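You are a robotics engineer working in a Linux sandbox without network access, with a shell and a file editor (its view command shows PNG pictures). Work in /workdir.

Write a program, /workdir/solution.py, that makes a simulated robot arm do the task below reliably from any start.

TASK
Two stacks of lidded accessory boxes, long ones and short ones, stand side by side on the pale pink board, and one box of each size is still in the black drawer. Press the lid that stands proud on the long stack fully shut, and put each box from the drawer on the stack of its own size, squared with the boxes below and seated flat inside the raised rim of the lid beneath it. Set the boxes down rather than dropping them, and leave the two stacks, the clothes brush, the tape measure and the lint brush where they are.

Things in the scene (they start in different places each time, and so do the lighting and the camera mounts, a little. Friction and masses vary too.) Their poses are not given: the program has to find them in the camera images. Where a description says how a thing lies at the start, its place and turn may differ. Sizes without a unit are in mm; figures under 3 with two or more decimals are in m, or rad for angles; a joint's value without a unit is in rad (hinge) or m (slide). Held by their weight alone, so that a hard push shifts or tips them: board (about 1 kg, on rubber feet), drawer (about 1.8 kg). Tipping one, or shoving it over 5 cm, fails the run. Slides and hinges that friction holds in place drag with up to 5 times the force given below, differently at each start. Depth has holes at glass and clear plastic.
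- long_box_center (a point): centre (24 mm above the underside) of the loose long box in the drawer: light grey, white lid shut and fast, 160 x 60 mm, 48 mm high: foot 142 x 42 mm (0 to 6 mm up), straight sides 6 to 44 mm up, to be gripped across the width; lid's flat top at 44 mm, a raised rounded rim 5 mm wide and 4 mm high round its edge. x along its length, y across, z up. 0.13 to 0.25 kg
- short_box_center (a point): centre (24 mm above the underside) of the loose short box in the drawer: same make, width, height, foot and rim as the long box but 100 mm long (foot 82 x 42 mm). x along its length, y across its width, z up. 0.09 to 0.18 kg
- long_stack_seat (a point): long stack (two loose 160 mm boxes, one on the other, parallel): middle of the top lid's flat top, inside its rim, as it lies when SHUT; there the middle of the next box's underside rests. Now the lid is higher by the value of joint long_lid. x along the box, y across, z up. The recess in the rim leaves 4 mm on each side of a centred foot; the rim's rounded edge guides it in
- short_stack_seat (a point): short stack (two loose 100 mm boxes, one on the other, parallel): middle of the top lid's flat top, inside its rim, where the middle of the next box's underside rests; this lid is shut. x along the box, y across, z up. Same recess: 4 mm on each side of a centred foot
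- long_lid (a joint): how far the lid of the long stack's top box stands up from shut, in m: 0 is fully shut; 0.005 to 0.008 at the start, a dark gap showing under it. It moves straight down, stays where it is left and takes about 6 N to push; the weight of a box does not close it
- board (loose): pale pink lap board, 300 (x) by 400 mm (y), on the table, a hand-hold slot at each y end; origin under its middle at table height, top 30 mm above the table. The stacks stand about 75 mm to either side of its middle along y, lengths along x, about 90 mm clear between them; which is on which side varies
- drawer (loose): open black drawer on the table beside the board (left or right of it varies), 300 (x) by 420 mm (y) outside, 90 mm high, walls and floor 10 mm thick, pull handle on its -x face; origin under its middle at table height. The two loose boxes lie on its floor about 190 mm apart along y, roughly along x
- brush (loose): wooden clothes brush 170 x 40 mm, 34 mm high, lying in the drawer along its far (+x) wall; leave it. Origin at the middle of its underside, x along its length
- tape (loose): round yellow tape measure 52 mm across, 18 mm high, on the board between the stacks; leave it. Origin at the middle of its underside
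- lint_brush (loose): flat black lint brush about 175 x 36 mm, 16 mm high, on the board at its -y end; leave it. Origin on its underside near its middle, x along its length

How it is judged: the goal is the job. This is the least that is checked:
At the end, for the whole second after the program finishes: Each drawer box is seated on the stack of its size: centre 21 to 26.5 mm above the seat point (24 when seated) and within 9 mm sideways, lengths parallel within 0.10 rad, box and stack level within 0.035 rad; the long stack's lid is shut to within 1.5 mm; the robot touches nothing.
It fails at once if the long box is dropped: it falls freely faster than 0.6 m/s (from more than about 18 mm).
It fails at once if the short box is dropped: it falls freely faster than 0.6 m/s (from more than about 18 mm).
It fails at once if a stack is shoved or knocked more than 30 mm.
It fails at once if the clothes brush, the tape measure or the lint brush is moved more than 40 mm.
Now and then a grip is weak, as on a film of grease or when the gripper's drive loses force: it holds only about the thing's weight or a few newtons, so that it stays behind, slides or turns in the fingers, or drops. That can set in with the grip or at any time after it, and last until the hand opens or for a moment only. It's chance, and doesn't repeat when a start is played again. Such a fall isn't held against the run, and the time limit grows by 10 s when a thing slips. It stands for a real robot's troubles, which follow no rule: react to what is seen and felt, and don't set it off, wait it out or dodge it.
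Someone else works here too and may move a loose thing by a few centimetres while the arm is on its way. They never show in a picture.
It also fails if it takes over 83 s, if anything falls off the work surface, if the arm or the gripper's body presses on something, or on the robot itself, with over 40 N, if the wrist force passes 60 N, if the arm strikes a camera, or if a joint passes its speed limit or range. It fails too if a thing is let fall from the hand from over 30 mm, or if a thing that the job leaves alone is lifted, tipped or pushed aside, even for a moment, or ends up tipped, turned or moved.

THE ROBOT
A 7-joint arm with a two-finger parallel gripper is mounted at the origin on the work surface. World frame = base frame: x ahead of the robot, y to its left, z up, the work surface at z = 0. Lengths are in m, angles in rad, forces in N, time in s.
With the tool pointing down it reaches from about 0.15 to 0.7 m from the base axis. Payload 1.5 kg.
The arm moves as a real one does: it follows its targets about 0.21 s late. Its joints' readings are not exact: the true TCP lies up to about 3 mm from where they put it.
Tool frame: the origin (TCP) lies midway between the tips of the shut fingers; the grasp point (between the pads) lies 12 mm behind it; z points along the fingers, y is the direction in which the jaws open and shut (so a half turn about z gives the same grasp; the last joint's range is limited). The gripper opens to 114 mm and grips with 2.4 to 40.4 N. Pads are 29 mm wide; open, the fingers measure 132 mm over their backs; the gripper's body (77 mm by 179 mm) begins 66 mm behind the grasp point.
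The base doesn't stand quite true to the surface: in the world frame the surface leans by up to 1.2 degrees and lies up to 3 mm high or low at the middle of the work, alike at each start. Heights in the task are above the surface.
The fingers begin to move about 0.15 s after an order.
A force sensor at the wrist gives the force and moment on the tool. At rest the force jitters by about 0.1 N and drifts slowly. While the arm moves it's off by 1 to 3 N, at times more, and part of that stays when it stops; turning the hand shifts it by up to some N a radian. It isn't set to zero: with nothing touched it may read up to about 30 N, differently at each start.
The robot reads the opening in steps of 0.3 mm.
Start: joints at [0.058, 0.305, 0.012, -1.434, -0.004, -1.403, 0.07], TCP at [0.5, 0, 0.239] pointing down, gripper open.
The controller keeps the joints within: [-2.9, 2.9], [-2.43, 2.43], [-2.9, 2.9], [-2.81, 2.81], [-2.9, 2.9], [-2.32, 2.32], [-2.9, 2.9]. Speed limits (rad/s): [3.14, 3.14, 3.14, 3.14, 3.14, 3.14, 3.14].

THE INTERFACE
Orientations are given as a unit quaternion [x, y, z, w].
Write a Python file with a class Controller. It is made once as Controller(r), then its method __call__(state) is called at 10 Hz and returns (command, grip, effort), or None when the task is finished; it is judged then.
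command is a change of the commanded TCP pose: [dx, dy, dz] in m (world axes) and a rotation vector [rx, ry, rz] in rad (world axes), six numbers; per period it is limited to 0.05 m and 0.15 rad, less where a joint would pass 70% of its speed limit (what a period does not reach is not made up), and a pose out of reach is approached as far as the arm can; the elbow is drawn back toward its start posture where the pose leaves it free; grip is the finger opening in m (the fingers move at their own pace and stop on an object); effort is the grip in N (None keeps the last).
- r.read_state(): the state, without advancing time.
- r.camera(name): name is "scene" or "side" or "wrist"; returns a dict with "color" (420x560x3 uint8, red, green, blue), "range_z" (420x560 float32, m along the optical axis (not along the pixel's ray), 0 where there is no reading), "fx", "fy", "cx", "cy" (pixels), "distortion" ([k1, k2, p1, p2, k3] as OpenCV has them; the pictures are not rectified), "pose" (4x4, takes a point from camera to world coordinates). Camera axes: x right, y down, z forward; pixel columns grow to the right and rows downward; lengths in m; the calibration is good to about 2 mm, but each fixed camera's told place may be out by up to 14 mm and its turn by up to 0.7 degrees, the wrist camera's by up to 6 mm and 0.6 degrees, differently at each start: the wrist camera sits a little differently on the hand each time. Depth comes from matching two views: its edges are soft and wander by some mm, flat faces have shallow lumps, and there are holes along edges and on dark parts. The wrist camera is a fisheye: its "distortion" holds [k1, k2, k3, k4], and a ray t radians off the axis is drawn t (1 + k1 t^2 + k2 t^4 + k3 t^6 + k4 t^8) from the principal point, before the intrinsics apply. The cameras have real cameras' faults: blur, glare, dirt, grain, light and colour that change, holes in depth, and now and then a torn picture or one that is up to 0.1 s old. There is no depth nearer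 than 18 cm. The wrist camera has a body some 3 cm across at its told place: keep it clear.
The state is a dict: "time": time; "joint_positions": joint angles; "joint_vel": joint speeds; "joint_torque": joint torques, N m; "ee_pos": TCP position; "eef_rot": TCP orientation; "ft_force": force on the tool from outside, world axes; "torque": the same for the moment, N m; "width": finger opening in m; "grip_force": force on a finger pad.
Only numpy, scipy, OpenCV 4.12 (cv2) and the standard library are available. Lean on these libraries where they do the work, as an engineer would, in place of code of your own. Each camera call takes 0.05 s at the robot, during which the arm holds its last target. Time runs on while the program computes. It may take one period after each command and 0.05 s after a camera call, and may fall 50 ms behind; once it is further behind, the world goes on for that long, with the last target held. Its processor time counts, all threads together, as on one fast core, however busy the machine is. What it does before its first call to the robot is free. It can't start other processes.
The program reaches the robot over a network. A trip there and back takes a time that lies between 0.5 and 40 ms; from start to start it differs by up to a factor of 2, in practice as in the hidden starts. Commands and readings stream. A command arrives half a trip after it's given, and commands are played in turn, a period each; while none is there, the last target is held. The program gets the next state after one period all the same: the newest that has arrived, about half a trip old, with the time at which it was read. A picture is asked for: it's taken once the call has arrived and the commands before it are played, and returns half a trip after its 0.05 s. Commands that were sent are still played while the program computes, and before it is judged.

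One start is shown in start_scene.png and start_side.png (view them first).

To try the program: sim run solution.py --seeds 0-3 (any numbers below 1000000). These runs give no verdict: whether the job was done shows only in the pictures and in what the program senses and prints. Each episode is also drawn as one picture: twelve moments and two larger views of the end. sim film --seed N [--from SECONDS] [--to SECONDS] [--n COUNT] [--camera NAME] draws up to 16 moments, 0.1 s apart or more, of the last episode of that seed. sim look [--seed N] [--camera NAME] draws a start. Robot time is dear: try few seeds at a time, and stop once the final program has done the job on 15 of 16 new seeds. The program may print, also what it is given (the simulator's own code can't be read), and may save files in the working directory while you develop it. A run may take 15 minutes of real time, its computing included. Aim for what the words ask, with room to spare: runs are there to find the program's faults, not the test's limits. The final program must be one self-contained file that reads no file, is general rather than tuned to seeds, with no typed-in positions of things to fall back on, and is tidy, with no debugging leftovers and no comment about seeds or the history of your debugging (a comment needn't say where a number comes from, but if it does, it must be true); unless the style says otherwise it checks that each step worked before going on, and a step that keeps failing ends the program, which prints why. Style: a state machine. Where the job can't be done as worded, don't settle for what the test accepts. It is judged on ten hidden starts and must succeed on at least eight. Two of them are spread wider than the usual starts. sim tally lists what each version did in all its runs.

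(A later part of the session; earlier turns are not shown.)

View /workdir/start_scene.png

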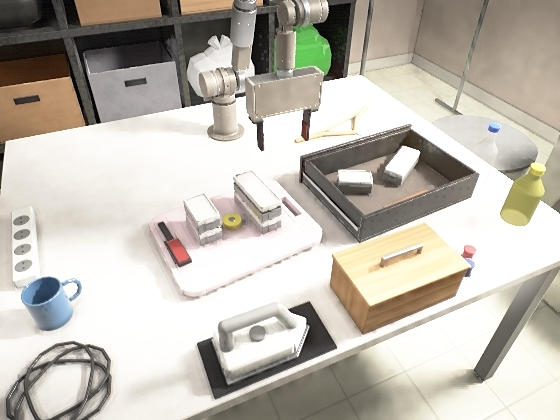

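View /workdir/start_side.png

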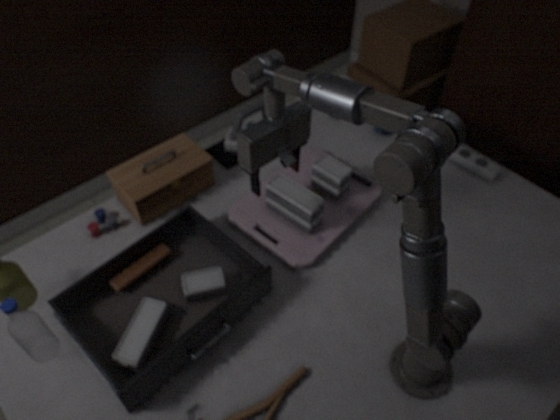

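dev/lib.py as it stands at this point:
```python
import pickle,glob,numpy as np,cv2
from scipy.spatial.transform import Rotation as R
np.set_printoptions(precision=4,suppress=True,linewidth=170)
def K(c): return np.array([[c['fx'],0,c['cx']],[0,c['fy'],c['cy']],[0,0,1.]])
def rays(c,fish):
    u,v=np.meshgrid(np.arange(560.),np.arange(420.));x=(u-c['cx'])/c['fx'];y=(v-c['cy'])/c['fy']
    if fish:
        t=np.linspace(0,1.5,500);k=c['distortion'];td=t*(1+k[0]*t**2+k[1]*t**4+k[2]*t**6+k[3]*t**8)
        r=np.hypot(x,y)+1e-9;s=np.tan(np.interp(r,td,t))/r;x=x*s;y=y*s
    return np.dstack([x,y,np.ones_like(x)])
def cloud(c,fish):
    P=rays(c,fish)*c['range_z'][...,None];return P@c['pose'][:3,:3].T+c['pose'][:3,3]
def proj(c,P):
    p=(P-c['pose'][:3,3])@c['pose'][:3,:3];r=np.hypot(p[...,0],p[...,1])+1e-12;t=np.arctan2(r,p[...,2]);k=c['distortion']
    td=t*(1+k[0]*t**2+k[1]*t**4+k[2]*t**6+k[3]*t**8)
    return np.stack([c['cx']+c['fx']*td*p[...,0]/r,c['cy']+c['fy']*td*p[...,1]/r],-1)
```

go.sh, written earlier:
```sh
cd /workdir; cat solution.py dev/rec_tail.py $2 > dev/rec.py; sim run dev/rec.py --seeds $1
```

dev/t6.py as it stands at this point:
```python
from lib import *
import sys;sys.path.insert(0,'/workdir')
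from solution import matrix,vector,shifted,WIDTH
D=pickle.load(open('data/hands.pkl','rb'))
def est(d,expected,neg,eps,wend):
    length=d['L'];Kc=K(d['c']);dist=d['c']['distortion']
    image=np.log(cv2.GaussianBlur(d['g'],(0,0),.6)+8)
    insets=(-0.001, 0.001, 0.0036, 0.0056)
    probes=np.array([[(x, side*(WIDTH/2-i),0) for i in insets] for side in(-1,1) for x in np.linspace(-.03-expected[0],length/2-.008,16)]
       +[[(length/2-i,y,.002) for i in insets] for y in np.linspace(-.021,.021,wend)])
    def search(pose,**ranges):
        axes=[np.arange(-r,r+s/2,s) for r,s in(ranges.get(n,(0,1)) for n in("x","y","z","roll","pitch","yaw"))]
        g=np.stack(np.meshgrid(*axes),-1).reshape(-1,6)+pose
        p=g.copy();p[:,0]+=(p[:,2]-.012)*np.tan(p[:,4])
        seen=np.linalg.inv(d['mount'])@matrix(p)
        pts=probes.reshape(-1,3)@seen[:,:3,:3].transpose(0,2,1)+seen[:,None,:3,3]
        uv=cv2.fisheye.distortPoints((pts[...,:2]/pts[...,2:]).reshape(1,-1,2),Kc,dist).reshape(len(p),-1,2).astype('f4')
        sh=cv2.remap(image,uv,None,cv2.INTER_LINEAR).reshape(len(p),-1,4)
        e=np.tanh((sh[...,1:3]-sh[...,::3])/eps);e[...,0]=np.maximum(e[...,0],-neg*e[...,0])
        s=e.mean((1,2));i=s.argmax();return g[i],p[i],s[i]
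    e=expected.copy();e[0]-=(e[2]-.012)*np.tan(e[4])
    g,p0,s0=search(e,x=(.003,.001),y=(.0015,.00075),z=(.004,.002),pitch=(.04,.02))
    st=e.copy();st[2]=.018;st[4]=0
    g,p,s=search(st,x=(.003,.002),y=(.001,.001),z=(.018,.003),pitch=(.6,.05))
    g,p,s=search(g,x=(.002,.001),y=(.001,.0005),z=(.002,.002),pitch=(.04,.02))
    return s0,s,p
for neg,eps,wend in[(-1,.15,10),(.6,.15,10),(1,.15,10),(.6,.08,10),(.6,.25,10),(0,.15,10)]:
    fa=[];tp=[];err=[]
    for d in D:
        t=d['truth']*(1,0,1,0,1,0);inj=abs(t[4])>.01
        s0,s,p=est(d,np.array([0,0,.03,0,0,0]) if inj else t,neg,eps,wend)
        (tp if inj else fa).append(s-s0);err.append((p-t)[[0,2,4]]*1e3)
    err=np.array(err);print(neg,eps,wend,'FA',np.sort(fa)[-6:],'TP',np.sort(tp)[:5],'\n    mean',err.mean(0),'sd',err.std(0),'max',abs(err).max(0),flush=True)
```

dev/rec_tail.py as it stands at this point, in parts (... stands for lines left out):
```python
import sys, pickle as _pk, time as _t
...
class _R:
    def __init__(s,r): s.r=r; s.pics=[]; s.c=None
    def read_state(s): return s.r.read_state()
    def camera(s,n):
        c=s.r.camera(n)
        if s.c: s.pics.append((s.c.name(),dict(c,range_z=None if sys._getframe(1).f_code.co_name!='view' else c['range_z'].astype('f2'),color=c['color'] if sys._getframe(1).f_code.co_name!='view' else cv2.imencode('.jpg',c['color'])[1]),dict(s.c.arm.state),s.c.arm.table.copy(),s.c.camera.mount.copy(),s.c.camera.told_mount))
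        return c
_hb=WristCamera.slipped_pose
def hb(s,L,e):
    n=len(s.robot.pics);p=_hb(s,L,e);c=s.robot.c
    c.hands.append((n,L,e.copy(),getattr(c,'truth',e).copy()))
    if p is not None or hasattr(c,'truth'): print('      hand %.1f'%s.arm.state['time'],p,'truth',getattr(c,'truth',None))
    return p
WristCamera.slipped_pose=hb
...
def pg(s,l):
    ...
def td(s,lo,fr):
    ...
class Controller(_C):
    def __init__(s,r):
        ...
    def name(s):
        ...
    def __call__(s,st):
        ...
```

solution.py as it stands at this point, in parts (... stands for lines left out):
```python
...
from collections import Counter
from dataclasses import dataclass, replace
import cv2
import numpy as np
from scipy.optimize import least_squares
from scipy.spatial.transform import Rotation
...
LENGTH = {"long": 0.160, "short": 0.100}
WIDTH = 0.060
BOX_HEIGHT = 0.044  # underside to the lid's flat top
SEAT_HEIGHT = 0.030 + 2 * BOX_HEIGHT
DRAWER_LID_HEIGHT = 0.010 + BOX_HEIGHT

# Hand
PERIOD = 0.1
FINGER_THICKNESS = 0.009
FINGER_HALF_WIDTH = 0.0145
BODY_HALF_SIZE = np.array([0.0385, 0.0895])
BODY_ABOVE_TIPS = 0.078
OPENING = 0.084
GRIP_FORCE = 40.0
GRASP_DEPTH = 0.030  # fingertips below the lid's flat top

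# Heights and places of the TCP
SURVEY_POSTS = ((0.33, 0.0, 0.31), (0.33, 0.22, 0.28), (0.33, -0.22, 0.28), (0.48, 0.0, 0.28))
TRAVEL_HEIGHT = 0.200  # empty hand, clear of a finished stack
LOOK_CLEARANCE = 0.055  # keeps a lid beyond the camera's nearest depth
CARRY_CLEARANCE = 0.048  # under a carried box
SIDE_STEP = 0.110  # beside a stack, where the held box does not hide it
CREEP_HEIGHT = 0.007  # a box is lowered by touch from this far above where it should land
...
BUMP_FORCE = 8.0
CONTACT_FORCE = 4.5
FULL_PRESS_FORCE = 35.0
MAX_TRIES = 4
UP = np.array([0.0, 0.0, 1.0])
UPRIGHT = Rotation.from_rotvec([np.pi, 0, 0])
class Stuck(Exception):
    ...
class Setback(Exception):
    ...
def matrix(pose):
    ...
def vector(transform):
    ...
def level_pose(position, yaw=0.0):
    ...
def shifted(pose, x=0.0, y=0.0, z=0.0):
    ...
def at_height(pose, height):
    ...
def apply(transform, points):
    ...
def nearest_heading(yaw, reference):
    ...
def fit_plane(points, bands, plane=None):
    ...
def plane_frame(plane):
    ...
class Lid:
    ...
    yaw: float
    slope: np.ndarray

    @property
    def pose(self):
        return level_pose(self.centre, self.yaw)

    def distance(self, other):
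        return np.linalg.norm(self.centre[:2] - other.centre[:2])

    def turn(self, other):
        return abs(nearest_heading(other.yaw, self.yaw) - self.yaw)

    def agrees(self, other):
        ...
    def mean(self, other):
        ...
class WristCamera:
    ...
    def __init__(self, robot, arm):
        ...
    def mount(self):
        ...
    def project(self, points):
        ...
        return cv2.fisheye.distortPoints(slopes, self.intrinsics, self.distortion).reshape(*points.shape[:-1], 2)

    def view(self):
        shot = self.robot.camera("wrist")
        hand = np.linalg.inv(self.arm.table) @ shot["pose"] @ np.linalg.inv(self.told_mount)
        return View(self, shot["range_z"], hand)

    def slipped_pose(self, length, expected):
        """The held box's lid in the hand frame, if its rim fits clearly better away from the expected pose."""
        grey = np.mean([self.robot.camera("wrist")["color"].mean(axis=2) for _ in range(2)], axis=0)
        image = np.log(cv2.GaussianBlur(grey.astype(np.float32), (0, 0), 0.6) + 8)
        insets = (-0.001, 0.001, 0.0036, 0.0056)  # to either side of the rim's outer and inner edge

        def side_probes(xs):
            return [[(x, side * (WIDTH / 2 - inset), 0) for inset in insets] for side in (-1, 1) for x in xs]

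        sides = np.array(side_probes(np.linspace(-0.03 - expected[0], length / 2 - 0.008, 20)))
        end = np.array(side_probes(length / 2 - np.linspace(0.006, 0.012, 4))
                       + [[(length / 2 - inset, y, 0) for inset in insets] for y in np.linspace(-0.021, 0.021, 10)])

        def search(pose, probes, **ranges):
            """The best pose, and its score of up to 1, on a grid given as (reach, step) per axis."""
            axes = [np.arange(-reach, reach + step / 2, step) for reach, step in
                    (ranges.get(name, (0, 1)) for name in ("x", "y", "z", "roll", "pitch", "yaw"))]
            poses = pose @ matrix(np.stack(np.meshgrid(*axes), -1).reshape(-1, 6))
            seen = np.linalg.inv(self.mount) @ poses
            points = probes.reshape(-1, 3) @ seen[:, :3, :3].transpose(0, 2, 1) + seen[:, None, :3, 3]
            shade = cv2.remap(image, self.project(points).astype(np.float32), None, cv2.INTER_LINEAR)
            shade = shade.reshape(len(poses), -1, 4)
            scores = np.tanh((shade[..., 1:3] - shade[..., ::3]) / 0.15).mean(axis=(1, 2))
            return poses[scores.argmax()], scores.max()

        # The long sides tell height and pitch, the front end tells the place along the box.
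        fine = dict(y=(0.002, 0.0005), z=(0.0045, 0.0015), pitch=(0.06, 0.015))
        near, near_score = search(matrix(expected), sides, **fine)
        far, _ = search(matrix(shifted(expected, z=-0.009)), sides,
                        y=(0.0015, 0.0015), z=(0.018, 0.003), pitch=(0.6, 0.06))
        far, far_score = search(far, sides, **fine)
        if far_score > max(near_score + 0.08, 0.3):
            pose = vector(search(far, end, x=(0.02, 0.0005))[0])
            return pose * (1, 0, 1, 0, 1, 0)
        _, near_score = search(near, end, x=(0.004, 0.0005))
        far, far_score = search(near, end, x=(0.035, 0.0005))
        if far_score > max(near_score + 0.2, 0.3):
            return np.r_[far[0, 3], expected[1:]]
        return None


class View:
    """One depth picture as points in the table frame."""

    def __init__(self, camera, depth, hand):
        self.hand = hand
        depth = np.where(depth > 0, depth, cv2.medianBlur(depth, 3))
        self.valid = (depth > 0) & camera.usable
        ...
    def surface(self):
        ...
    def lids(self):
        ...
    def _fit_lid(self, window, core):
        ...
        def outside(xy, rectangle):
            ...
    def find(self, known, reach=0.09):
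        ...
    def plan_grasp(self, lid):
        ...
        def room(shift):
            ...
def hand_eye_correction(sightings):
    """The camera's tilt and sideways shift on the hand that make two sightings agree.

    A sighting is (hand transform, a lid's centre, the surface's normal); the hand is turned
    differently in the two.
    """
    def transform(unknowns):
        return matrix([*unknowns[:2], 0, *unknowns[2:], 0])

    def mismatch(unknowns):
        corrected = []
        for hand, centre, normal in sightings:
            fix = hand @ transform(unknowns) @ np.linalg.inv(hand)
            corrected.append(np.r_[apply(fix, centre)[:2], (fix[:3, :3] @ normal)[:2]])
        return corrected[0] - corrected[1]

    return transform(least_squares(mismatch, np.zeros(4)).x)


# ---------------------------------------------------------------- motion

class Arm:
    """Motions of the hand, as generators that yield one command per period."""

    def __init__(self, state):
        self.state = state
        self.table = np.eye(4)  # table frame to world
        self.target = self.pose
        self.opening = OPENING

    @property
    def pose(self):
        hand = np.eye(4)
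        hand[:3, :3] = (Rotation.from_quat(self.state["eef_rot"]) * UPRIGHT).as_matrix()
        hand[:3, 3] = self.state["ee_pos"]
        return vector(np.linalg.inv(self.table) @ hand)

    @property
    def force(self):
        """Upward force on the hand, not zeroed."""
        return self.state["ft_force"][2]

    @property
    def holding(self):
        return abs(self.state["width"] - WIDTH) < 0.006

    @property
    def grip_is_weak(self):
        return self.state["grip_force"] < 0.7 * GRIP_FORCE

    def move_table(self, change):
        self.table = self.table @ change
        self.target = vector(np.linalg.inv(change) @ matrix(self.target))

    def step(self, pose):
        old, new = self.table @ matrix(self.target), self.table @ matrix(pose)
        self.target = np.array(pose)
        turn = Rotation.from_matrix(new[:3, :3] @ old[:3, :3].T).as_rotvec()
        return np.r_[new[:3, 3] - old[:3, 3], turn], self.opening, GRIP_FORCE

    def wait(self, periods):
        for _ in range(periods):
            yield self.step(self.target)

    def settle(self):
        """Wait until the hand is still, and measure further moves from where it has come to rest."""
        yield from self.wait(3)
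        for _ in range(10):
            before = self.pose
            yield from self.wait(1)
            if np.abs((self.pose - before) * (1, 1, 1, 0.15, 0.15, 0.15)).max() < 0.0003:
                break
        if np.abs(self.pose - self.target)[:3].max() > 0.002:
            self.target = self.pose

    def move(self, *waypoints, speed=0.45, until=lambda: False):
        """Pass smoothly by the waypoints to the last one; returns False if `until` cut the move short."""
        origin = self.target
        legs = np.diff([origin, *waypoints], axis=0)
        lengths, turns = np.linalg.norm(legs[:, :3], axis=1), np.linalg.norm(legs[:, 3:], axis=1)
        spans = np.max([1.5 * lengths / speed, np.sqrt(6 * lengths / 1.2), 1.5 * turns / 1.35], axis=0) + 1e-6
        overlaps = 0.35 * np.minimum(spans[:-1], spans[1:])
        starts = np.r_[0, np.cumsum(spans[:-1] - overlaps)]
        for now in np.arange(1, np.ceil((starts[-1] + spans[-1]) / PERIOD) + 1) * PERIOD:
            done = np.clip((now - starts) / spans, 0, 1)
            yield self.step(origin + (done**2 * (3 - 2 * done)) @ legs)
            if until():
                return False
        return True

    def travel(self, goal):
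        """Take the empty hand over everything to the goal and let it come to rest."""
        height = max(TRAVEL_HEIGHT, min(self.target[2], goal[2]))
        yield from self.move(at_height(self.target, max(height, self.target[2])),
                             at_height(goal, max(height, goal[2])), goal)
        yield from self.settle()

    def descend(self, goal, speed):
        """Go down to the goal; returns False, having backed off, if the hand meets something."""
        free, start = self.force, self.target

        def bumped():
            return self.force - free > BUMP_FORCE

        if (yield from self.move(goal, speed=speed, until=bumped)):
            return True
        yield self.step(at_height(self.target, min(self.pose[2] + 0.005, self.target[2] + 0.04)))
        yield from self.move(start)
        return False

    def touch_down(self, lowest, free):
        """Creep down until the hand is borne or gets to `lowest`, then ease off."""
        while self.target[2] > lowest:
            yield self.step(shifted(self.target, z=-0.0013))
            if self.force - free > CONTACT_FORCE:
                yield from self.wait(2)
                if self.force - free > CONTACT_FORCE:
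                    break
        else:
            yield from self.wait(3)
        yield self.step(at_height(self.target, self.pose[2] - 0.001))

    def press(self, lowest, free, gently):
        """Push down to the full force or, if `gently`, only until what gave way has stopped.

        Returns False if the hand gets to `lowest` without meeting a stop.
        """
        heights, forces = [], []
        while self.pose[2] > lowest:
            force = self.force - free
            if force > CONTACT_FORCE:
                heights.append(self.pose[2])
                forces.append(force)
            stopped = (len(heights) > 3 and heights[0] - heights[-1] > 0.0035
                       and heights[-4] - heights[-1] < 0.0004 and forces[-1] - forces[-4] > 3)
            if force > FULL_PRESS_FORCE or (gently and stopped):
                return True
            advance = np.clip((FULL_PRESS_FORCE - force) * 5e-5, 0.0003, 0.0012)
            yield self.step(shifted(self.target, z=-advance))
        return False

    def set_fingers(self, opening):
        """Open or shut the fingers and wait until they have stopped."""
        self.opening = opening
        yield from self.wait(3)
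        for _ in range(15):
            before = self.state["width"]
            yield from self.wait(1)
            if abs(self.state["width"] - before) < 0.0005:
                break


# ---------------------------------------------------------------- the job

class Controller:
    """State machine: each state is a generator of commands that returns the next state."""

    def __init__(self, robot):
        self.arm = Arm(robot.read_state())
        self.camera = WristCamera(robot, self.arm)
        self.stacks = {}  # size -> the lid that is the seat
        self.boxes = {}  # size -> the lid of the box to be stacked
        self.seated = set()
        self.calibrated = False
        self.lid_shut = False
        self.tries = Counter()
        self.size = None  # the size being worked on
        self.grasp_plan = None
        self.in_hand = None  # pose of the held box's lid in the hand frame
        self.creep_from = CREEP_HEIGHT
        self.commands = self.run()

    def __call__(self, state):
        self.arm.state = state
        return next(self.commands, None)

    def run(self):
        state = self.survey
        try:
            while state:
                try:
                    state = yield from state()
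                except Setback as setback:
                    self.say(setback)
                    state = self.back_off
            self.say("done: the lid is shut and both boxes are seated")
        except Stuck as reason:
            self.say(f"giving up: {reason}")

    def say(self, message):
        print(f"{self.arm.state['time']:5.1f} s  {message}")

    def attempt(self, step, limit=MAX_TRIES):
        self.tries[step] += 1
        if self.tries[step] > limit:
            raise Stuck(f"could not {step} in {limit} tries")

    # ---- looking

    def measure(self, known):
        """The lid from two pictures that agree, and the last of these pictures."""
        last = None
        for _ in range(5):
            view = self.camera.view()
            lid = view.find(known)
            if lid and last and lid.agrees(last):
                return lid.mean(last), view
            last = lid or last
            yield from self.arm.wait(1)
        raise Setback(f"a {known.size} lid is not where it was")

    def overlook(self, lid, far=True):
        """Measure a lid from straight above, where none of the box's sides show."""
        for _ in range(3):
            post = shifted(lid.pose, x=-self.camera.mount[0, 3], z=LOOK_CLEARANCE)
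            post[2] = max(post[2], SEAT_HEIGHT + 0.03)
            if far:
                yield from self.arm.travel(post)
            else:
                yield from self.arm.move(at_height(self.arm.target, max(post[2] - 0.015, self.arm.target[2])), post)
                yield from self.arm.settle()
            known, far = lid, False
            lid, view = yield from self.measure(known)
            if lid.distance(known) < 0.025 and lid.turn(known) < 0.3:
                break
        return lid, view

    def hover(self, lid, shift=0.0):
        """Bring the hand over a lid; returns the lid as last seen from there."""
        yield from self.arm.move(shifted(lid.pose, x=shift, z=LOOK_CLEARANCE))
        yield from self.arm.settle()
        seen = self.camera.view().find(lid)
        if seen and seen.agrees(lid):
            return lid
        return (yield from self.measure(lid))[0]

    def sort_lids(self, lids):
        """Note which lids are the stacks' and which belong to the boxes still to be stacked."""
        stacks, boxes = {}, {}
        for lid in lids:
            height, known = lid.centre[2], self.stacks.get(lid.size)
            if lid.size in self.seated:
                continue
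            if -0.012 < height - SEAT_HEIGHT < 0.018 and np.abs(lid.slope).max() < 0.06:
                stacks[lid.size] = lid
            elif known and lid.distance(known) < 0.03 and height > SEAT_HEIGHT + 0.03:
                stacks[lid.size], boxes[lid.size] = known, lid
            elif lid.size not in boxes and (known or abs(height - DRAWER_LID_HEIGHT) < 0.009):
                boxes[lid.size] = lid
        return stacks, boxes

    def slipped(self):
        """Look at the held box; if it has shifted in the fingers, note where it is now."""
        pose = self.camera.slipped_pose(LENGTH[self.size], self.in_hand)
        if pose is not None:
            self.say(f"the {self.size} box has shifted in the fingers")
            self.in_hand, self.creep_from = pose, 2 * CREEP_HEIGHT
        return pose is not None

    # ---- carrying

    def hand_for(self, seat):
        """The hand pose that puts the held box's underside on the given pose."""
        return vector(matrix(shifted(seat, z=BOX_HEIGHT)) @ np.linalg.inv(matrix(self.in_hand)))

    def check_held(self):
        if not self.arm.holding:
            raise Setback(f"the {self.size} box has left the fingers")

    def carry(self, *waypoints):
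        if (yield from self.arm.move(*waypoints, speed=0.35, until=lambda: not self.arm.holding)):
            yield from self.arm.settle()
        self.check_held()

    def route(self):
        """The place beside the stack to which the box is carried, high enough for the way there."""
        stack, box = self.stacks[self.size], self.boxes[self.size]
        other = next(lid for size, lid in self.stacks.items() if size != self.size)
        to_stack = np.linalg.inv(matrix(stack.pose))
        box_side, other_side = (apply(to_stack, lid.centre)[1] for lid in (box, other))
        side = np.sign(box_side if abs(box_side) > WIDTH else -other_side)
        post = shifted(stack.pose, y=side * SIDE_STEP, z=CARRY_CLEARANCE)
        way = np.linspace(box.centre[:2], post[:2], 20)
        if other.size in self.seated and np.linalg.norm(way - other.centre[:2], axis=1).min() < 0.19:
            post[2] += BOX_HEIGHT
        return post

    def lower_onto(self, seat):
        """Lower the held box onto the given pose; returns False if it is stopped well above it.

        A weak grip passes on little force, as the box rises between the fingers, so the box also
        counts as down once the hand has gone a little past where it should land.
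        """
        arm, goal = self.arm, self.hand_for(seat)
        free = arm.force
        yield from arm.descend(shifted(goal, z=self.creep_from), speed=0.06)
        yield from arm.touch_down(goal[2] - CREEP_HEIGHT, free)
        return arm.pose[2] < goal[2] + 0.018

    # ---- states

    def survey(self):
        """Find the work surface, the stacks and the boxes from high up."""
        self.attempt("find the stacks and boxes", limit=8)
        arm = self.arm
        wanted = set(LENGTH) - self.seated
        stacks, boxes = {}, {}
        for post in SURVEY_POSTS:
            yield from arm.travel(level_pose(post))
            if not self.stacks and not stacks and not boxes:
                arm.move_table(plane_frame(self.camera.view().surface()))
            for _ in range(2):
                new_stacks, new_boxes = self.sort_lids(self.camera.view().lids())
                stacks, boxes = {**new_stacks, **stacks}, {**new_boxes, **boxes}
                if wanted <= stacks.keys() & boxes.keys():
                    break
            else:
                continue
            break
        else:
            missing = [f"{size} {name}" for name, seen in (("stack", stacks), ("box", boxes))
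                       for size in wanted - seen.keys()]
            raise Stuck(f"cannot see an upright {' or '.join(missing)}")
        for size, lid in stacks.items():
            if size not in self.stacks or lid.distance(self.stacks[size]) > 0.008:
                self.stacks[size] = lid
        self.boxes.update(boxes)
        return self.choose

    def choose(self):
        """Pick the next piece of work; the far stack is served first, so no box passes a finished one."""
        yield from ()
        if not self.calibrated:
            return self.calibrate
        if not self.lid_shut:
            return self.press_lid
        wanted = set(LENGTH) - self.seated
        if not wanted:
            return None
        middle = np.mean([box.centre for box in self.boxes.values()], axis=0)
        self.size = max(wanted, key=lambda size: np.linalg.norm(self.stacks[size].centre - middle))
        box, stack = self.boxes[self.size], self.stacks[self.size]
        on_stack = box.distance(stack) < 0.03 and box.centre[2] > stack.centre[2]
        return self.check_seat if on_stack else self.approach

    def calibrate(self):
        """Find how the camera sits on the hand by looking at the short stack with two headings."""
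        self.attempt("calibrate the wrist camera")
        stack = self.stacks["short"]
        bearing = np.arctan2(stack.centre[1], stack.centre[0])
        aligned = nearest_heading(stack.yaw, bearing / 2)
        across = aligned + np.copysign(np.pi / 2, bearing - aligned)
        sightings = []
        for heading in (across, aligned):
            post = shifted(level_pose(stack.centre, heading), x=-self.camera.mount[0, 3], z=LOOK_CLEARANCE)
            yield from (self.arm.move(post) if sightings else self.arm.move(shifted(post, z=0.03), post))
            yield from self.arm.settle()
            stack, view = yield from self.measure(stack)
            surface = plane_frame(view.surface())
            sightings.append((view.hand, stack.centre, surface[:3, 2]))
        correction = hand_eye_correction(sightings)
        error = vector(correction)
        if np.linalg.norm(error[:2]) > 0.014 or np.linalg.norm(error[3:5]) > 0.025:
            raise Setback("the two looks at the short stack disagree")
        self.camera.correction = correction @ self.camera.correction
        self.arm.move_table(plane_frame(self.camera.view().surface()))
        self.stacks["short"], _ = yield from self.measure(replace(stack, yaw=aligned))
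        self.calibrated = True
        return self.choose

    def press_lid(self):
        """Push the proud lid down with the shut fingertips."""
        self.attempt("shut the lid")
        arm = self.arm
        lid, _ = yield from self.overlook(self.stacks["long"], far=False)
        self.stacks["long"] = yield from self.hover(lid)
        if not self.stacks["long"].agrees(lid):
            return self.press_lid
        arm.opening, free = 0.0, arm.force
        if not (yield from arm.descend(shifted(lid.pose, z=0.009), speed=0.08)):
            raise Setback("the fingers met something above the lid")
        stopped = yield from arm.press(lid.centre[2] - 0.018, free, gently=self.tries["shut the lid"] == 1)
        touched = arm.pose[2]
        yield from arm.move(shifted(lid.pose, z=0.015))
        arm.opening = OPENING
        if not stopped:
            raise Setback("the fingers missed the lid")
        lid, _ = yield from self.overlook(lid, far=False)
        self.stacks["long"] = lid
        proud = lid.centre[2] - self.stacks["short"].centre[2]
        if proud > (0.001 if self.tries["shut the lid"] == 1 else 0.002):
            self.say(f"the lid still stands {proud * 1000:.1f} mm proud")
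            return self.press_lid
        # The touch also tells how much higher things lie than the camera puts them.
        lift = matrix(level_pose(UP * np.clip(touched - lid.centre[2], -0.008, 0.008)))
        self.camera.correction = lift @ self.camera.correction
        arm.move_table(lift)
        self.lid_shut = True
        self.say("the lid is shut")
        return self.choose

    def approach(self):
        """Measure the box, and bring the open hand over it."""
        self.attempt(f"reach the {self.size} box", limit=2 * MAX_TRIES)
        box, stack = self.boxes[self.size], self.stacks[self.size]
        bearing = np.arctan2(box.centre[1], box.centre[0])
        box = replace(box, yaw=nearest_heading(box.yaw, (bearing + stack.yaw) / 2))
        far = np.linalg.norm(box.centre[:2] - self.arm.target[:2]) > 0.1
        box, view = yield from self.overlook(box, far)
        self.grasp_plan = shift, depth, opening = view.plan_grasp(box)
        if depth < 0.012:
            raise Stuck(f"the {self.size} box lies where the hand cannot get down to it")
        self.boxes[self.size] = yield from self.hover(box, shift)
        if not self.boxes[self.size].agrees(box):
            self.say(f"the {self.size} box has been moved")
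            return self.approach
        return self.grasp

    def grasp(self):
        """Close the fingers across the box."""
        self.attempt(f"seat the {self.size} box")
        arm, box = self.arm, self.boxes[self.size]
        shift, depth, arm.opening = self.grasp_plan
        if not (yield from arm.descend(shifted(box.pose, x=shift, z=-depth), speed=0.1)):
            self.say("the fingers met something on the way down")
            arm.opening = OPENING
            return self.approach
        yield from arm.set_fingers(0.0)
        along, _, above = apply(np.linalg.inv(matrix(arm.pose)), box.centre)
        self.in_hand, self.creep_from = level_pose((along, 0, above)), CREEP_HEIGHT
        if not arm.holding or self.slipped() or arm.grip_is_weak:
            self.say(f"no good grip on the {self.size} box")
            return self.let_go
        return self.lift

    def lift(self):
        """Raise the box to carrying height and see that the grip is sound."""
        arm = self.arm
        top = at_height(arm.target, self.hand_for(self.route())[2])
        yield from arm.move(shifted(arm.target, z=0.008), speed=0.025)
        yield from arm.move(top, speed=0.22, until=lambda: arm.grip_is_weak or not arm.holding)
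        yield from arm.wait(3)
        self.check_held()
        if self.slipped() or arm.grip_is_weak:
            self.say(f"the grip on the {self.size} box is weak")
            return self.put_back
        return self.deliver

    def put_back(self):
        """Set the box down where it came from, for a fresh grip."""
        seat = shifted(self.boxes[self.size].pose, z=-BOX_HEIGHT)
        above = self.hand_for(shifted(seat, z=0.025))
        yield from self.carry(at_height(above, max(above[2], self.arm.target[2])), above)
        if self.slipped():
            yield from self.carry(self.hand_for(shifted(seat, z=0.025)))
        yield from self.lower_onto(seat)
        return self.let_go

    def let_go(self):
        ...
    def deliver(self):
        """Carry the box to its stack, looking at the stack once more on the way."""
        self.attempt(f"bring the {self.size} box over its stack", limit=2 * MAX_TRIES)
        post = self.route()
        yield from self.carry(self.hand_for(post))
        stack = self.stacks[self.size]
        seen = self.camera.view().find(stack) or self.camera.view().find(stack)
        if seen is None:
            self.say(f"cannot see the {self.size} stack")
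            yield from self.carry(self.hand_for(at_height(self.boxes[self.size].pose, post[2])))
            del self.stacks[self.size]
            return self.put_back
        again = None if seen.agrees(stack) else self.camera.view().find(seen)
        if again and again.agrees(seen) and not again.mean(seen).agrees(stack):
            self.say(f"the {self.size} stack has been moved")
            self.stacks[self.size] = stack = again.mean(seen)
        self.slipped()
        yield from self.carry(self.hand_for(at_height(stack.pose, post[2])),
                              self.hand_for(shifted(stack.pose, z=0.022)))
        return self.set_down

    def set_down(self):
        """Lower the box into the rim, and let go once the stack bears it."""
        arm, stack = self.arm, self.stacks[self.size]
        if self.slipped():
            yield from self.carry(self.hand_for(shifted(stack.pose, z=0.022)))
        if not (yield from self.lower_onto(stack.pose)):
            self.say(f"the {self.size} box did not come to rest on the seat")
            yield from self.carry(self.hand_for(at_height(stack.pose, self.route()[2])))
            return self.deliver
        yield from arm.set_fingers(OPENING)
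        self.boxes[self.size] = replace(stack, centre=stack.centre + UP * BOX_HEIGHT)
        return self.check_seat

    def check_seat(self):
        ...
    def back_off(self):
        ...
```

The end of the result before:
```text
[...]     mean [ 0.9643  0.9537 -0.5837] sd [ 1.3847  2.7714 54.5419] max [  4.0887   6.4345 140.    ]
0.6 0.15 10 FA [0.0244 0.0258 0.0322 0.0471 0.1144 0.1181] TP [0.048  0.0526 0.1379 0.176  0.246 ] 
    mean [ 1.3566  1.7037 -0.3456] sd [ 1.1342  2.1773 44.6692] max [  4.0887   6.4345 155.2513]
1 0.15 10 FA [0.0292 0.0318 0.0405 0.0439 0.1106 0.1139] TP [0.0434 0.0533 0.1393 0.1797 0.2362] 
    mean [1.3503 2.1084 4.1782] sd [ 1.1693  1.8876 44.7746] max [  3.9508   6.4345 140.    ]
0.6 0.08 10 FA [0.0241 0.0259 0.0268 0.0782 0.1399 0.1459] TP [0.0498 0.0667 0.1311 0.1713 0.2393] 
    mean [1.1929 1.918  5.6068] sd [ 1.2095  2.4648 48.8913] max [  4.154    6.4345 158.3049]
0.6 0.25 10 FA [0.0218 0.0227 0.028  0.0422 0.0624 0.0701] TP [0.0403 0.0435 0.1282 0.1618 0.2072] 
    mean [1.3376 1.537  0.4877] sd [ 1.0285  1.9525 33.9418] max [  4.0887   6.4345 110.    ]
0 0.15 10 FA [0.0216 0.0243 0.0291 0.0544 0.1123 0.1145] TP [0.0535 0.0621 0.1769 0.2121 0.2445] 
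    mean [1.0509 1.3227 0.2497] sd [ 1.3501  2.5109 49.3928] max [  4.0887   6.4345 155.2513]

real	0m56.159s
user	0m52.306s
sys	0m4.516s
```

```bash
cd /workdir; python3 - <<'E'
s=open('dev/t6.py').read()
s=s[:s.index('for neg,eps,wend in')]+'''
rng=np.random.default_rng(0);syn=[]
for d in D:
    t=d['truth']*(1,0,1,0,1,0);inj=abs(t[4])>.01
    s0,s,p=est(d,np.array([0,0,.03,0,0,0]) if inj else t,.6,.25,10)
    if inj or s-s0>.02:print(d['f'],d['name'],'%.1f'%d['time'],d['L'],t[[0,2,4]],p[[0,2,4]],'%.2f %.3f'%(s,s-s0))
    if not inj:
        row=[d['L'],s]
        for dz,dp in((.008,0),(.014,0),(0,.12),(0,.2),(0,-.2)):
            e=t+(.018*np.tan(dp),0,dz,0,dp,0);s0,s,p=est(d,e,.6,.25,10);row.append(s-s0)
        syn.append(row)
syn=np.array(syn)
for L in(.1,.16):print(L,np.percentile(syn[syn[:,0]==L,1:],[0,10,50],axis=0))
'''
open('dev/t7.py','w').write(s)
E
python3 dev/t7.py
```

```text
216354366 deliver 27.3 0.16 [0.006  0.0252 0.2445] [0.006 0.025 0.23 ] 0.60 0.207
216354366 set_down 29.6 0.16 [0.006  0.0252 0.2445] [0.0079 0.025  0.29  ] 0.60 0.247
216354366 deliver 45.1 0.1 [0.0017 0.0154 0.1553] [0.0021 0.013  0.14  ] 0.61 0.345
216354366 set_down 47.1 0.1 [0.0017 0.0154 0.1553] [0.0025 0.015  0.15  ] 0.56 0.270
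216356570 deliver 28.3 0.16 [-0.001   0.016  -0.2278] [-0.0002  0.017  -0.23  ] 0.76 0.243
216356570 set_down 30.5 0.16 [-0.001   0.016  -0.2278] [ 0.0007  0.017  -0.25  ] 0.63 0.231
216356570 deliver 46.3 0.1 [-0.0041  0.0218 -0.1427] [-0.0017  0.023  -0.15  ] 0.65 0.043
216356570 set_down 48.4 0.1 [-0.0041  0.0218 -0.1427] [-0.0017  0.023  -0.15  ] 0.59 0.040
216357451 deliver 27.5 0.16 [0.0056 0.0171 0.3353] [0.0059 0.021  0.41  ] 0.48 0.234
216357451 set_down 29.7 0.16 [0.0056 0.0171 0.3353] [0.006 0.015 0.32 ] 0.50 0.306
216357451 deliver 45.9 0.1 [0.0059 0.0193 0.1317] [0.0059 0.019  0.13  ] 0.56 0.162
216357451 set_down 48.1 0.1 [0.0059 0.0193 0.1317] [0.0049 0.023  0.17  ] 0.54 0.128
216387587 deliver 29.1 0.16 [-0.006   0.0147 -0.2567] [-0.0019  0.015  -0.3   ] 0.70 0.285
216387587 set_down 31.2 0.16 [-0.006   0.0147 -0.2567] [-0.0035  0.018  -0.24  ] 0.64 0.230
216528547 grasp 23.9 0.1 [0.0003 0.0264 0.    ] [0.0033 0.032  0.    ] 0.67 0.028
216535628 grasp 41.9 0.16 [-0.0003  0.0296  0.    ] [0.0007 0.035  0.    ] 0.63 0.062
216535628 lift 43.9 0.16 [-0.0003  0.0296  0.    ] [0.0004 0.036  0.03  ] 0.62 0.070
216535628 deliver 46.6 0.16 [-0.0003  0.0296  0.    ] [0.   0.03 0.02] 0.67 0.021
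216696542 grasp 42.3 0.1 [0.0002 0.0295 0.    ] [0.0013 0.031  0.06  ] 0.69 0.023
217190428 grasp 40.9 0.1 [-0.0004  0.0299  0.    ] [0.0006 0.035  0.    ] 0.59 0.042
217190428 lift 42.9 0.1 [-0.0004  0.0299  0.    ] [0.0006 0.035  0.    ] 0.58 0.022
0.1 [[ 0.4516 -0.0076  0.1021 -0.0225  0.0183  0.0454]
 [ 0.5576  0.0152  0.1597  0.0002  0.0295  0.0808]
 [ 0.6101  0.0355  0.2382  0.0208  0.0577  0.1393]]
0.16 [[ 0.4752 -0.005   0.0961  0.0102  0.0528  0.0636]
 [ 0.5428  0.01    0.123   0.0224  0.0613  0.105 ]
 [ 0.6184  0.0276  0.2091  0.0443  0.1089  0.1435]]
```

```bash
cd /workdir; python3 - <<'E'
s=open('solution.py').read()
def rep(a,b):
    global s
    assert s.count(a)==1,a
    s=s.replace(a,b)
def between(a,b,new):
    global s
    i=s.index(a);j=s.index(b,i);s=s[:i]+new+s[j:]
between('    def slipped_pose(','class View:','''    def slipped_pose(self, length, expected, margin):
        """The held box's lid in the hand frame, if its rim fits better by `margin` away from the expected pose.

        Between the pads a box can only slide down and pitch about them, so only such poses are tried.
        """
        grey = np.mean([self.robot.camera("wrist")["color"].mean(axis=2) for _ in range(2)], axis=0)
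        image = np.log(cv2.GaussianBlur(grey.astype(np.float32), (0, 0), 0.6) + 8)
        insets = (-0.001, 0.001, 0.0036, 0.0056)  # to either side of the rim's outer and inner edge
        sides = [(x, side * (WIDTH / 2 - inset), 0.001) for side in (-1, 1)
                 for x in np.linspace(-0.03 - expected[0], length / 2 - 0.008, 16) for inset in insets]
        end = [(length / 2 - inset, y, 0.003) for y in np.linspace(-0.021, 0.021, 10) for inset in insets]
        probes = np.array(sides + end)

        def swing(poses):
            """How far pitching about the pads carries the lid along x."""
            return ((poses[..., 2] - PAD_ABOVE_TIPS) * np.tan(poses[..., 4]))[..., None] * np.eye(6)[0]

        def search(middle, **ranges):
            """The best pose, and its score of up to 1, on a grid given as (reach, step) per axis."""
            axes = [np.arange(-reach, reach + step / 2, step) for reach, step in
                    (ranges.get(name, (0, 1)) for name in ("x", "y", "z", "roll", "pitch", "yaw"))]
            poses = middle - swing(middle) + np.stack(np.meshgrid(*axes), -1).reshape(-1, 6)
            poses = poses[poses[:, 2] < expected[2] + 0.0045]
            poses += swing(poses)
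            seen = np.linalg.inv(self.mount) @ matrix(poses)
            points = probes @ seen[:, :3, :3].transpose(0, 2, 1) + seen[:, None, :3, 3]
            shade = cv2.remap(image, self.project(points).astype(np.float32), None, cv2.INTER_LINEAR)
            shade = shade.reshape(len(poses), -1, 4)
            outer, inner = np.tanh((shade[..., 1:3] - shade[..., ::3]) / 0.25).transpose(2, 0, 1)
            outer = np.maximum(outer, -0.6 * outer)  # a rim in shadow may be darker than what lies behind it
            scores = (outer + inner).mean(axis=1) / 2
            return poses[scores.argmax()], scores.max()

        _, unmoved = search(expected, x=(0.003, 0.001), y=(0.0015, 0.00075), z=(0.004, 0.002), pitch=(0.04, 0.02))
        middle = (expected - swing(expected)) * (1, 1, 1, 1, 0, 1) - (0, 0, 0.015, 0, 0, 0)
        pose, _ = search(middle, x=(0.002, 0.002), y=(0.001, 0.001), z=(0.015, 0.003), pitch=(0.6, 0.05))
        pose, moved = search(pose, x=(0.002, 0.001), y=(0.001, 0.0005), z=(0.002, 0.002), pitch=(0.04, 0.02))
        return pose * (1, 0, 1, 0, 1, 0) if moved > max(unmoved + margin, 0.3) else None


''')
rep("BODY_ABOVE_TIPS = 0.078\n","PAD_ABOVE_TIPS = 0.012\nBODY_ABOVE_TIPS = 0.078\n")
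rep('''        pose = self.camera.slipped_pose(LENGTH[self.size], self.in_hand)
''','''        # Slips are rare and bad light is not, so a box that is being tried again needs clearer evidence.
        margin = 0.06 if self.tries[f"seat the {self.size} box"] == 1 else 0.13
        pose = self.camera.slipped_pose(LENGTH[self.size], self.in_hand, margin)
''')
rep('''        self.in_hand, self.creep_from = level_pose((along, 0, above)), CREEP_HEIGHT
        if not arm.holding or self.slipped() or arm.grip_is_weak:''','''        self.in_hand, self.creep_from = np.array([along, 0, above, 0, box.pitch, 0]), CREEP_HEIGHT
        if not arm.holding or arm.grip_is_weak:''')
rep('''    def distance(self, other):''','''    @property
    def pitch(self):
        """How far the front end dips, if that is more than the depth image's noise."""
        pitch = -np.arctan(self.slope @ (np.cos(self.yaw), np.sin(self.yaw)))
        return pitch if abs(pitch) > 0.015 else 0.0

    def rests_on(self, other):
        return self.distance(other) < 0.035 and self.centre[2] > other.centre[2] + 0.025

    def distance(self, other):''')
rep("elif known and lid.distance(known) < 0.03 and height > SEAT_HEIGHT + 0.03:","elif known and lid.rests_on(known):")
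rep('''        box, stack = self.boxes[self.size], self.stacks[self.size]
        on_stack = box.distance(stack) < 0.03 and box.centre[2] > stack.centre[2]
        return self.check_seat if on_stack else self.approach
''','''        return self.check_seat if self.boxes[self.size].rests_on(self.stacks[self.size]) else self.approach
''')
rep('''        if self.slipped() or arm.grip_is_weak:
            self.say(f"the grip on the {self.size} box is weak")
            return self.put_back
        return self.deliver
''','''        unsound = self.slipped() or arm.grip_is_weak
        if unsound:
            self.say(f"the grip on the {self.size} box is weak")
        if self.boxes[self.size].rests_on(self.stacks[self.size]):
            return self.set_down if unsound else self.deliver
        return self.put_back if unsound else self.deliver
''')
rep('''        yield from self.carry(self.hand_for(at_height(stack.pose, post[2])),
                              self.hand_for(shifted(stack.pose, z=0.022)))
        return self.set_down
''','''        return self.set_down
''')
rep('''        if self.slipped():
            yield from self.carry(self.hand_for(shifted(stack.pose, z=0.022)))
''','''        above = self.hand_for(shifted(stack.pose, z=0.022))
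        yield from self.carry(at_height(above, max(above[2], arm.target[2])), above)
        if self.slipped():
            yield from self.carry(self.hand_for(shifted(stack.pose, z=0.022)))
''')
open('solution.py','w').write(s)
s=open('dev/rec_tail.py').read()
rep("def hb(s,L,e):","def hb(s,L,e,m):");rep("_hb(s,L,e)","_hb(s,L,e,m)")
s+='''
_find=View.find
def find(s,k,reach=.09):
    l=_find(s,k,reach)
    if l is None: print('      not found',k.size,k.centre)
    elif l.distance(k)>.014: print('      moved',k.size,k.centre,l.centre-k.centre)
    return l
View.find=find
'''
open('dev/rec_tail.py','w').write(s)
E
cat > dev/t8.py <<'E'
from lib import *
import sys;sys.path.insert(0,'/workdir')
from solution import *
import types
for f in sorted(glob.glob('data/r_*')):
    pics=pickle.load(open(f,'rb'))[0];seen=[];cam=None
    for n,c,s,table,mount,told in pics:
        if c['range_z'] is None:continue
        if cam is None:
            cam=types.SimpleNamespace(rays=rays(c,1).astype('f4'));cam.usable=abs(cam.rays).max(2)<2.5
        cam.mount=pics[-1][4]
        v=View(cam,c['range_z'].astype('f4'),np.linalg.inv(pics[-1][3])@c['pose']@np.linalg.inv(told))
        for l in v.lids():
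            m=[i for i,o in enumerate(seen) if o.size==l.size and abs(o.centre[2]-l.centre[2])<.015 and o.distance(l)<.1]
            if m:
                if seen[m[0]].distance(l)>.009:print(f,n,'%.1f'%s['time'],l.size,l.centre,l.centre-seen[m[0]].centre,'tcp',s['ee_pos'])
                seen[m[0]]=l
            else:
                seen.append(l)
                if s['time']>3 and l.centre[2]<.155:print(f,'NEW',n,s['time'],l)
E
python3 dev/t8.py
```

```text
data/r_216039611.pkl NEW calibrate 5.0833 Lid(size='short', centre=array([0.3966, 0.1577, 0.1262]), yaw=np.float64(0.39719541346547405), slope=array([-0.0038,  0.0063]))
data/r_216354366.pkl approach 37.9 short [0.4872 0.3376 0.053 ] [ 0.0041  0.0089 -0.    ] tcp [0.4005 0.3448 0.15  ]
data/r_216357451.pkl NEW calibrate 7.725 Lid(size='short', centre=array([ 0.4953, -0.3971,  0.1244]), yaw=np.float64(-0.046487165845499945), slope=array([-0.0001,  0.0005]))
data/r_216528547.pkl NEW approach 20.2917 Lid(size='short', centre=array([0.4963, 0.1831, 0.0347]), yaw=np.float64(-0.2520711320946587), slope=array([-0.0775, -0.2907]))
data/r_216528547.pkl NEW deliver 28.45 Lid(size='short', centre=array([0.6354, 0.2266, 0.1187]), yaw=np.float64(-0.281839738871108), slope=array([-0.001 , -0.0003]))
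data/r_216693848.pkl press_lid 16.5 short [0.5021 0.2582 0.0535] [-0.0048 -0.0079 -0.0014] tcp [ 0.2833 -0.402   0.1816]
data/r_216693848.pkl approach 38.8 short [0.5097 0.2653 0.0526] [ 0.0076  0.0071 -0.0008] tcp [0.4876 0.3467 0.1497]
data/r_216696542.pkl press_lid 9.2 long [ 0.5143 -0.2026  0.0526] [ 0.0019 -0.0092 -0.0012] tcp [0.381  0.2419 0.1898]
```

```bash
cd /workdir; python3 - <<'E'
s=open('solution.py').read()
def rep(a,b):
    global s
    assert s.count(a)==1,a
    s=s.replace(a,b)
def between(a,b,new):
    global s
    i=s.index(a);j=s.index(b,i);s=s[:i]+new+s[j:]
between('    def sort_lids(','    def slipped(','''    def sort_lids(self, lids):
        """Tell the stacks' lids from those of the boxes still to be stacked; returns both by size."""
        long_lids = [lid for lid in [*lids, *self.stacks.values(), *(self.boxes[size] for size in self.seated)]
                     if lid.size == "long"]
        stacks, boxes = {}, {}
        for lid in sorted(lids, key=lambda lid: np.linalg.norm(lid.slope)):
            height = lid.centre[2]
            half_hidden = lid.size == "short" and any(
                lid.distance(whole) < 0.045 and abs(height - whole.centre[2]) < 0.012 for whole in long_lids)
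            if half_hidden or lid.size in self.seated:
                continue
            if -0.012 < height - SEAT_HEIGHT < 0.018 and np.linalg.norm(lid.slope) < 0.08:
                stacks.setdefault(lid.size, lid)
            elif abs(height - DRAWER_LID_HEIGHT) < 0.009 or (self.order and height > BOX_HEIGHT - 0.005):
                boxes.setdefault(lid.size, lid)
        covered = {size: stack for size, stack in self.stacks.items()
                   if any(box.rests_on(stack) for box in boxes.values())}
        return {**stacks, **covered}, boxes

    def search(self):
        """Look from one high post after another until every stack and box still wanted has been seen."""
        wanted, lids = set(LENGTH) - self.seated, []
        for post in SURVEY_POSTS:
            yield from self.arm.travel(level_pose(post))
            if not self.order and not lids:
                self.arm.move_table(plane_frame(self.camera.view().surface()))
            for _ in range(2):
                lids += self.camera.view().lids()
                stacks, boxes = self.sort_lids(lids)
                if wanted <= stacks.keys() & boxes.keys():
                    return stacks, boxes
        missing = [f"{size} {name}" for name, seen in (("stack", stacks), ("box", boxes))
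                   for size in wanted - seen.keys()]
        raise Stuck(f"cannot see an upright {' or '.join(missing)}")

''')
between('        arm = self.arm\n        wanted = set(LENGTH) - self.seated\n','    def calibrate(','''        stacks, boxes = yield from self.search()
        for size, lid in stacks.items():
            if size not in self.stacks or lid.distance(self.stacks[size]) > 0.008:
                self.stacks[size] = lid
        self.boxes.update(boxes)
        if not self.order:
            # The far stack is served first, so that no box is carried over a finished one.
            drawer = boxes["long"].mean(boxes["short"])
            self.order = sorted(LENGTH, key=lambda size: -stacks[size].distance(drawer))
        return self.next_job()

''')
rep('''    # ---- states
''','''    # ---- states

    def next_job(self):
        """The state that takes up the first piece of work not yet done."""
        if not self.calibrated:
            return self.calibrate
        if not self.lid_shut:
            return self.press_lid
        self.size = next((size for size in self.order if size not in self.seated), None)
        if self.size is None:
            return None
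        return self.check_seat if self.boxes[self.size].rests_on(self.stacks[self.size]) else self.approach
''')
s=s.replace("return self.choose","return self.next_job()")
rep("        self.seated = set()\n","        self.order = []  # the sizes, in the order in which they are stacked\n        self.seated = set()\n")
rep('''        yield from self.arm.move(shifted(lid.pose, x=shift, z=LOOK_CLEARANCE))
''','''        post = shifted(lid.pose, x=shift, z=LOOK_CLEARANCE)
        yield from self.arm.move(at_height(post, self.arm.target[2]), post)
''')
open('solution.py','w').write(s)
E
cat > dev/inj_move.py <<'E'

_press=Arm.press
Arm.press=lambda s,lo,fr,gently:_press(s,lo,fr,False)
class Controller(Controller):
    """dev: corrupt the beliefs as if things had been moved"""
    did=()
    def once(s,k):
        new=k not in s.did; s.did+=(k,); return new
    def off(s,d,k,x,y,t=0): d[k]=replace(d[k],centre=shifted(d[k].pose,x=x,y=y)[:3],yaw=d[k].yaw+t)
    def approach(s):
        if s.once('a'): s.off(s.boxes,s.size,.03,-.035,.3)
        return (yield from super().approach())
    def grasp(s):
        if s.once('g'): s.off(s.boxes,s.size,0,.022)
        return (yield from super().grasp())
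    def deliver(s):
        if s.once('d'+s.size): s.off(s.stacks,s.size,.02,.02 if s.size=='long' else -.02,.1)
        return (yield from super().deliver())
E
cat > dev/inj_drop.py <<'E'

class Controller(Controller):
    """dev: lose the first box somewhere on its way"""
    t0=None
    def __call__(s,st):
        c=super().__call__(st)
        if s.t0 is None and s.name()=='deliver': s.t0=st['time']+np.random.default_rng(int(abs(s.arm.force)*1e4)).uniform(-.2,2.2)
        if c and s.t0 and s.t0<st['time']<s.t0+.3: print('      DROP',s.arm.pose[:3]); return c[0],.066,c[2]
        return c
E
bash dev/go.sh 13-14 dev/inj_move.py; bash dev/go.sh 15-18 dev/inj_drop.py
```

```text
seed 13: ran (83.35 s)
  peaks (forces smoothed over 0.04 s; joint_speed as a share of its limit): {'wrist_N': 36.83, 'joint_speed': 0.52}
  printed:
     19.2 s  the lid is shut
          moved long [ 0.5485 -0.2299  0.0541] [0.0134 0.0445 0.0002]
          moved long [ 0.5485 -0.2299  0.0541] [0.0131 0.0448 0.0003]
          moved long [0.6128 0.3351 0.1173] [-0.0198 -0.0173  0.    ]
     32.6 s  the long stack has been moved
          touch early 2.7 F 9.5 [ 1.2 -0.3]
          not found long [0.593  0.3177 0.1614]
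          not found long [0.593  0.3177 0.1614]
          not found long [0.593  0.3177 0.1614]
          not found long [0.593  0.3177 0.1614]
          not found long [0.593  0.3177 0.1614]
     38.9 s  a long lid is not where it was
     43.9 s  long box: 5.3 mm along, 0.3 mm across, 1.9 mm up, turned 0.002, tilted 0.029
          touch early -0.3 F 11.1 [-0.8 -0.6]
     58.2 s  long box: 0.3 mm along, -0.4 mm across, -0.1 mm up, turned 0.002, tilted 0.002
     66.9 s  the grip on the short box is weak
          touch early -7.0 F 3.6 [ 0.2 -0.7]
          moved short [0.5712 0.1575 0.1179] [-0.0168  0.0191  0.    ]
     81.1 s  the short stack has been moved
    survey@0.1 calibrate@1.7 press_lid@7.4 approach@19.2 grasp@26.3 lift@28.4 deliver@30.3 set_down@32.6 check_seat@36.5 back_off@38.9 survey@39.5 check_seat@41.5 approach@43.9 grasp@46.4 lift@48.3 deliver@49.6 set_down@51.6 check_seat@56.5 approach@58.2 grasp@64.0 lift@66.0 put_back@66.9 let_go@69.8 approach@71.0 grasp@74.4 lift@76.3 deliver@78.2 set_down@81.1
    corr [ 0.0002  0.0039 -0.0047  0.006   0.0055  0.    ] {'long': array([ 0.593 ,  0.3177,  0.1174, -0.2054]), 'short': array([ 0.5543,  0.1771,  0.1179, -0.1048])}
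    /workdir/data/r_217727102.pkl
seed 14: ran (56.53 s)
  peaks (forces smoothed over 0.04 s; joint_speed as a share of its limit): {'wrist_N': 36.64, 'joint_speed': 0.47}
  printed:
     18.6 s  the lid is shut
          moved long [ 0.4706 -0.1261  0.0539] [-0.018   0.04    0.0011]
          moved long [ 0.4706 -0.1261  0.0539] [-0.0179  0.0401  0.0011]
          moved long [0.5022 0.4436 0.1177] [-0.0165 -0.0215  0.0001]
     31.6 s  the long stack has been moved
          touch early 0.5 F 12.3 [ 0.  -0.4]
     37.5 s  long box: -0.1 mm along, -0.6 mm across, -0.1 mm up, turned 0.004, tilted 0.004
          moved short [0.523  0.2507 0.1183] [-0.0201  0.0186 -0.0001]
     49.2 s  the short stack has been moved
          touch early 0.4 F 13.3 [ 0.1 -0.2]
     55.1 s  short box: -0.2 mm along, -0.3 mm across, 0.3 mm up, turned 0.003, tilted 0.005
     55.1 s  done: the lid is shut and both boxes are seated
    survey@0.1 calibrate@1.7 press_lid@7.8 approach@18.6 grasp@25.1 lift@27.2 deliver@29.1 set_down@31.6 check_seat@35.7 approach@37.5 grasp@43.0 lift@45.0 deliver@46.9 set_down@49.2 check_seat@53.4 end@55.1
    corr [ 0.0024  0.0015 -0.0025 -0.0033  0.0016  0.    ] {'short': array([0.5025, 0.2691, 0.1182, 0.0147]), 'long': array([0.4852, 0.4218, 0.1178, 0.0398])}
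    /workdir/data/r_217637179.pkl
seed 13 drawn, picture: /workdir/pics/film_24_13.png
seed 14 drawn, picture: /workdir/pics/film_24_14.png
2 run
seed 15: ran (65.16 s)
  peaks (forces smoothed over 0.04 s; joint_speed as a share of its limit): {'wrist_N': 23.17, 'joint_speed': 0.47}
  printed:
     16.9 s  the lid is shut
          DROP [0.5071 0.2212 0.1794]
          DROP [0.5073 0.221  0.1802]
     27.4 s  the long box has left the fingers
          touch early -0.1 F 13.0 [ 0.7 -1.5]
     47.3 s  long box: 1.6 mm along, -1.1 mm across, 0.0 mm up, turned 0.003, tilted 0.001
          touch early 0.4 F 14.5 [ 0.8 -1.3]
     63.8 s  short box: 1.3 mm along, -0.9 mm across, 0.2 mm up, turned 0.002, tilted 0.003
     63.8 s  done: the lid is shut and both boxes are seated
    survey@0.1 calibrate@1.7 press_lid@7.9 approach@16.9 grasp@22.9 lift@24.8 deliver@26.7 back_off@27.4 survey@28.1 approach@29.8 grasp@34.3 lift@36.2 deliver@38.1 set_down@41.1 check_seat@45.5 approach@47.3 grasp@52.0 lift@53.9 deliver@55.8 set_down@57.6 check_seat@62.0 end@63.8
    corr [-0.0008 -0.0045 -0.0054 -0.003  -0.0093  0.    ] {'short': array([ 0.5534, -0.2648,  0.1181, -0.1549]), 'long': array([ 0.5429, -0.4226,  0.1181, -0.1274])}
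    /workdir/data/r_217923553.pkl
seed 16: ran (67.53 s)
  peaks (forces smoothed over 0.04 s; joint_speed as a share of its limit): {'wrist_N': 27.06, 'joint_speed': 0.49}
  printed:
     16.5 s  the lid is shut
          DROP [ 0.4776 -0.4332  0.1796]
          DROP [ 0.4778 -0.4331  0.1809]
          DROP [ 0.4772 -0.4306  0.182 ]
     27.5 s  the long box has left the fingers
          touch early -0.0 F 15.0 [ 0.1 -0.3]
     49.0 s  long box: -0.2 mm along, -0.4 mm across, 0.1 mm up, turned 0.005, tilted 0.001
          plan [0.     0.0262 0.084 ] [ 0.3959 -0.2467  0.0541] -1.39
          touch early 0.3 F 12.5 [ 0.1 -0.3]
     66.2 s  short box: 0.6 mm along, -0.6 mm across, 0.2 mm up, turned 0.011, tilted 0.000
     66.2 s  done: the lid is shut and both boxes are seated
    survey@0.1 calibrate@1.7 press_lid@7.6 approach@16.5 grasp@22.7 lift@24.6 deliver@26.5 back_off@27.5 survey@28.1 approach@30.7 grasp@35.8 lift@37.7 deliver@39.6 set_down@42.7 check_seat@47.2 approach@49.0 grasp@53.8 lift@55.8 deliver@57.7 set_down@60.0 check_seat@64.3 end@66.2
    corr [ 0.0031 -0.0005 -0.0055  0.0043 -0.0035  0.    ] {'short': array([0.4466, 0.0768, 0.1178, 0.0946]), 'long': array([0.4339, 0.2158, 0.1175, 0.0297])}
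    /workdir/data/r_217930793.pkl
seed 17: ran (38.93 s)
  peaks (forces smoothed over 0.04 s; joint_speed as a share of its limit): {'wrist_N': 19.44, 'joint_speed': 0.45}
  printed:
     17.3 s  the lid is shut
          DROP [ 0.5964 -0.1657  0.1841]
          DROP [ 0.5996 -0.1789  0.1839]
          DROP [ 0.6018 -0.1837  0.1829]
     28.1 s  the short box has left the fingers
     37.5 s  giving up: cannot see an upright short box
    survey@0.1 calibrate@1.7 press_lid@8.7 approach@17.3 grasp@21.8 lift@23.7 deliver@25.6 set_down@27.9 back_off@28.1 survey@28.7 end@37.5
    corr [-0.0035  0.0006 -0.0057  0.0055 -0.0001  0.    ] {'short': array([ 0.6103, -0.2941,  0.1179,  0.0525]), 'long': array([ 0.5603, -0.1546,  0.1182, -0.0116])}
    /workdir/data/r_217863418.pkl
seed 18: ran (38.26 s)
  peaks (forces smoothed over 0.04 s; joint_speed as a share of its limit): {'wrist_N': 26.38, 'joint_speed': 0.47}
  printed:
     16.6 s  the lid is shut
          DROP [ 0.4246 -0.4136  0.1801]
          DROP [ 0.4247 -0.4135  0.181 ]
          DROP [ 0.426  -0.4111  0.1826]
     26.9 s  the short box has left the fingers
     36.8 s  giving up: cannot see an upright short box
    survey@0.1 calibrate@1.7 press_lid@7.5 approach@16.6 grasp@22.1 lift@24.0 deliver@25.9 back_off@26.9 survey@27.5 end@36.8
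    corr [ 0.0039  0.002  -0.0063  0.0016 -0.0004  0.    ] {'long': array([ 0.5516,  0.0798,  0.1183, -0.0534]), 'short': array([ 0.5311,  0.2236,  0.1179, -0.0848])}
    /workdir/data/r_217862549.pkl
seed 15 drawn, picture: /workdir/pics/film_28_15.png
seed 16 drawn, picture: /workdir/pics/film_28_16.png
seed 17 drawn, picture: /workdir/pics/film_28_17.png
seed 18 drawn, picture: /workdir/pics/film_28_18.png
4 run
```

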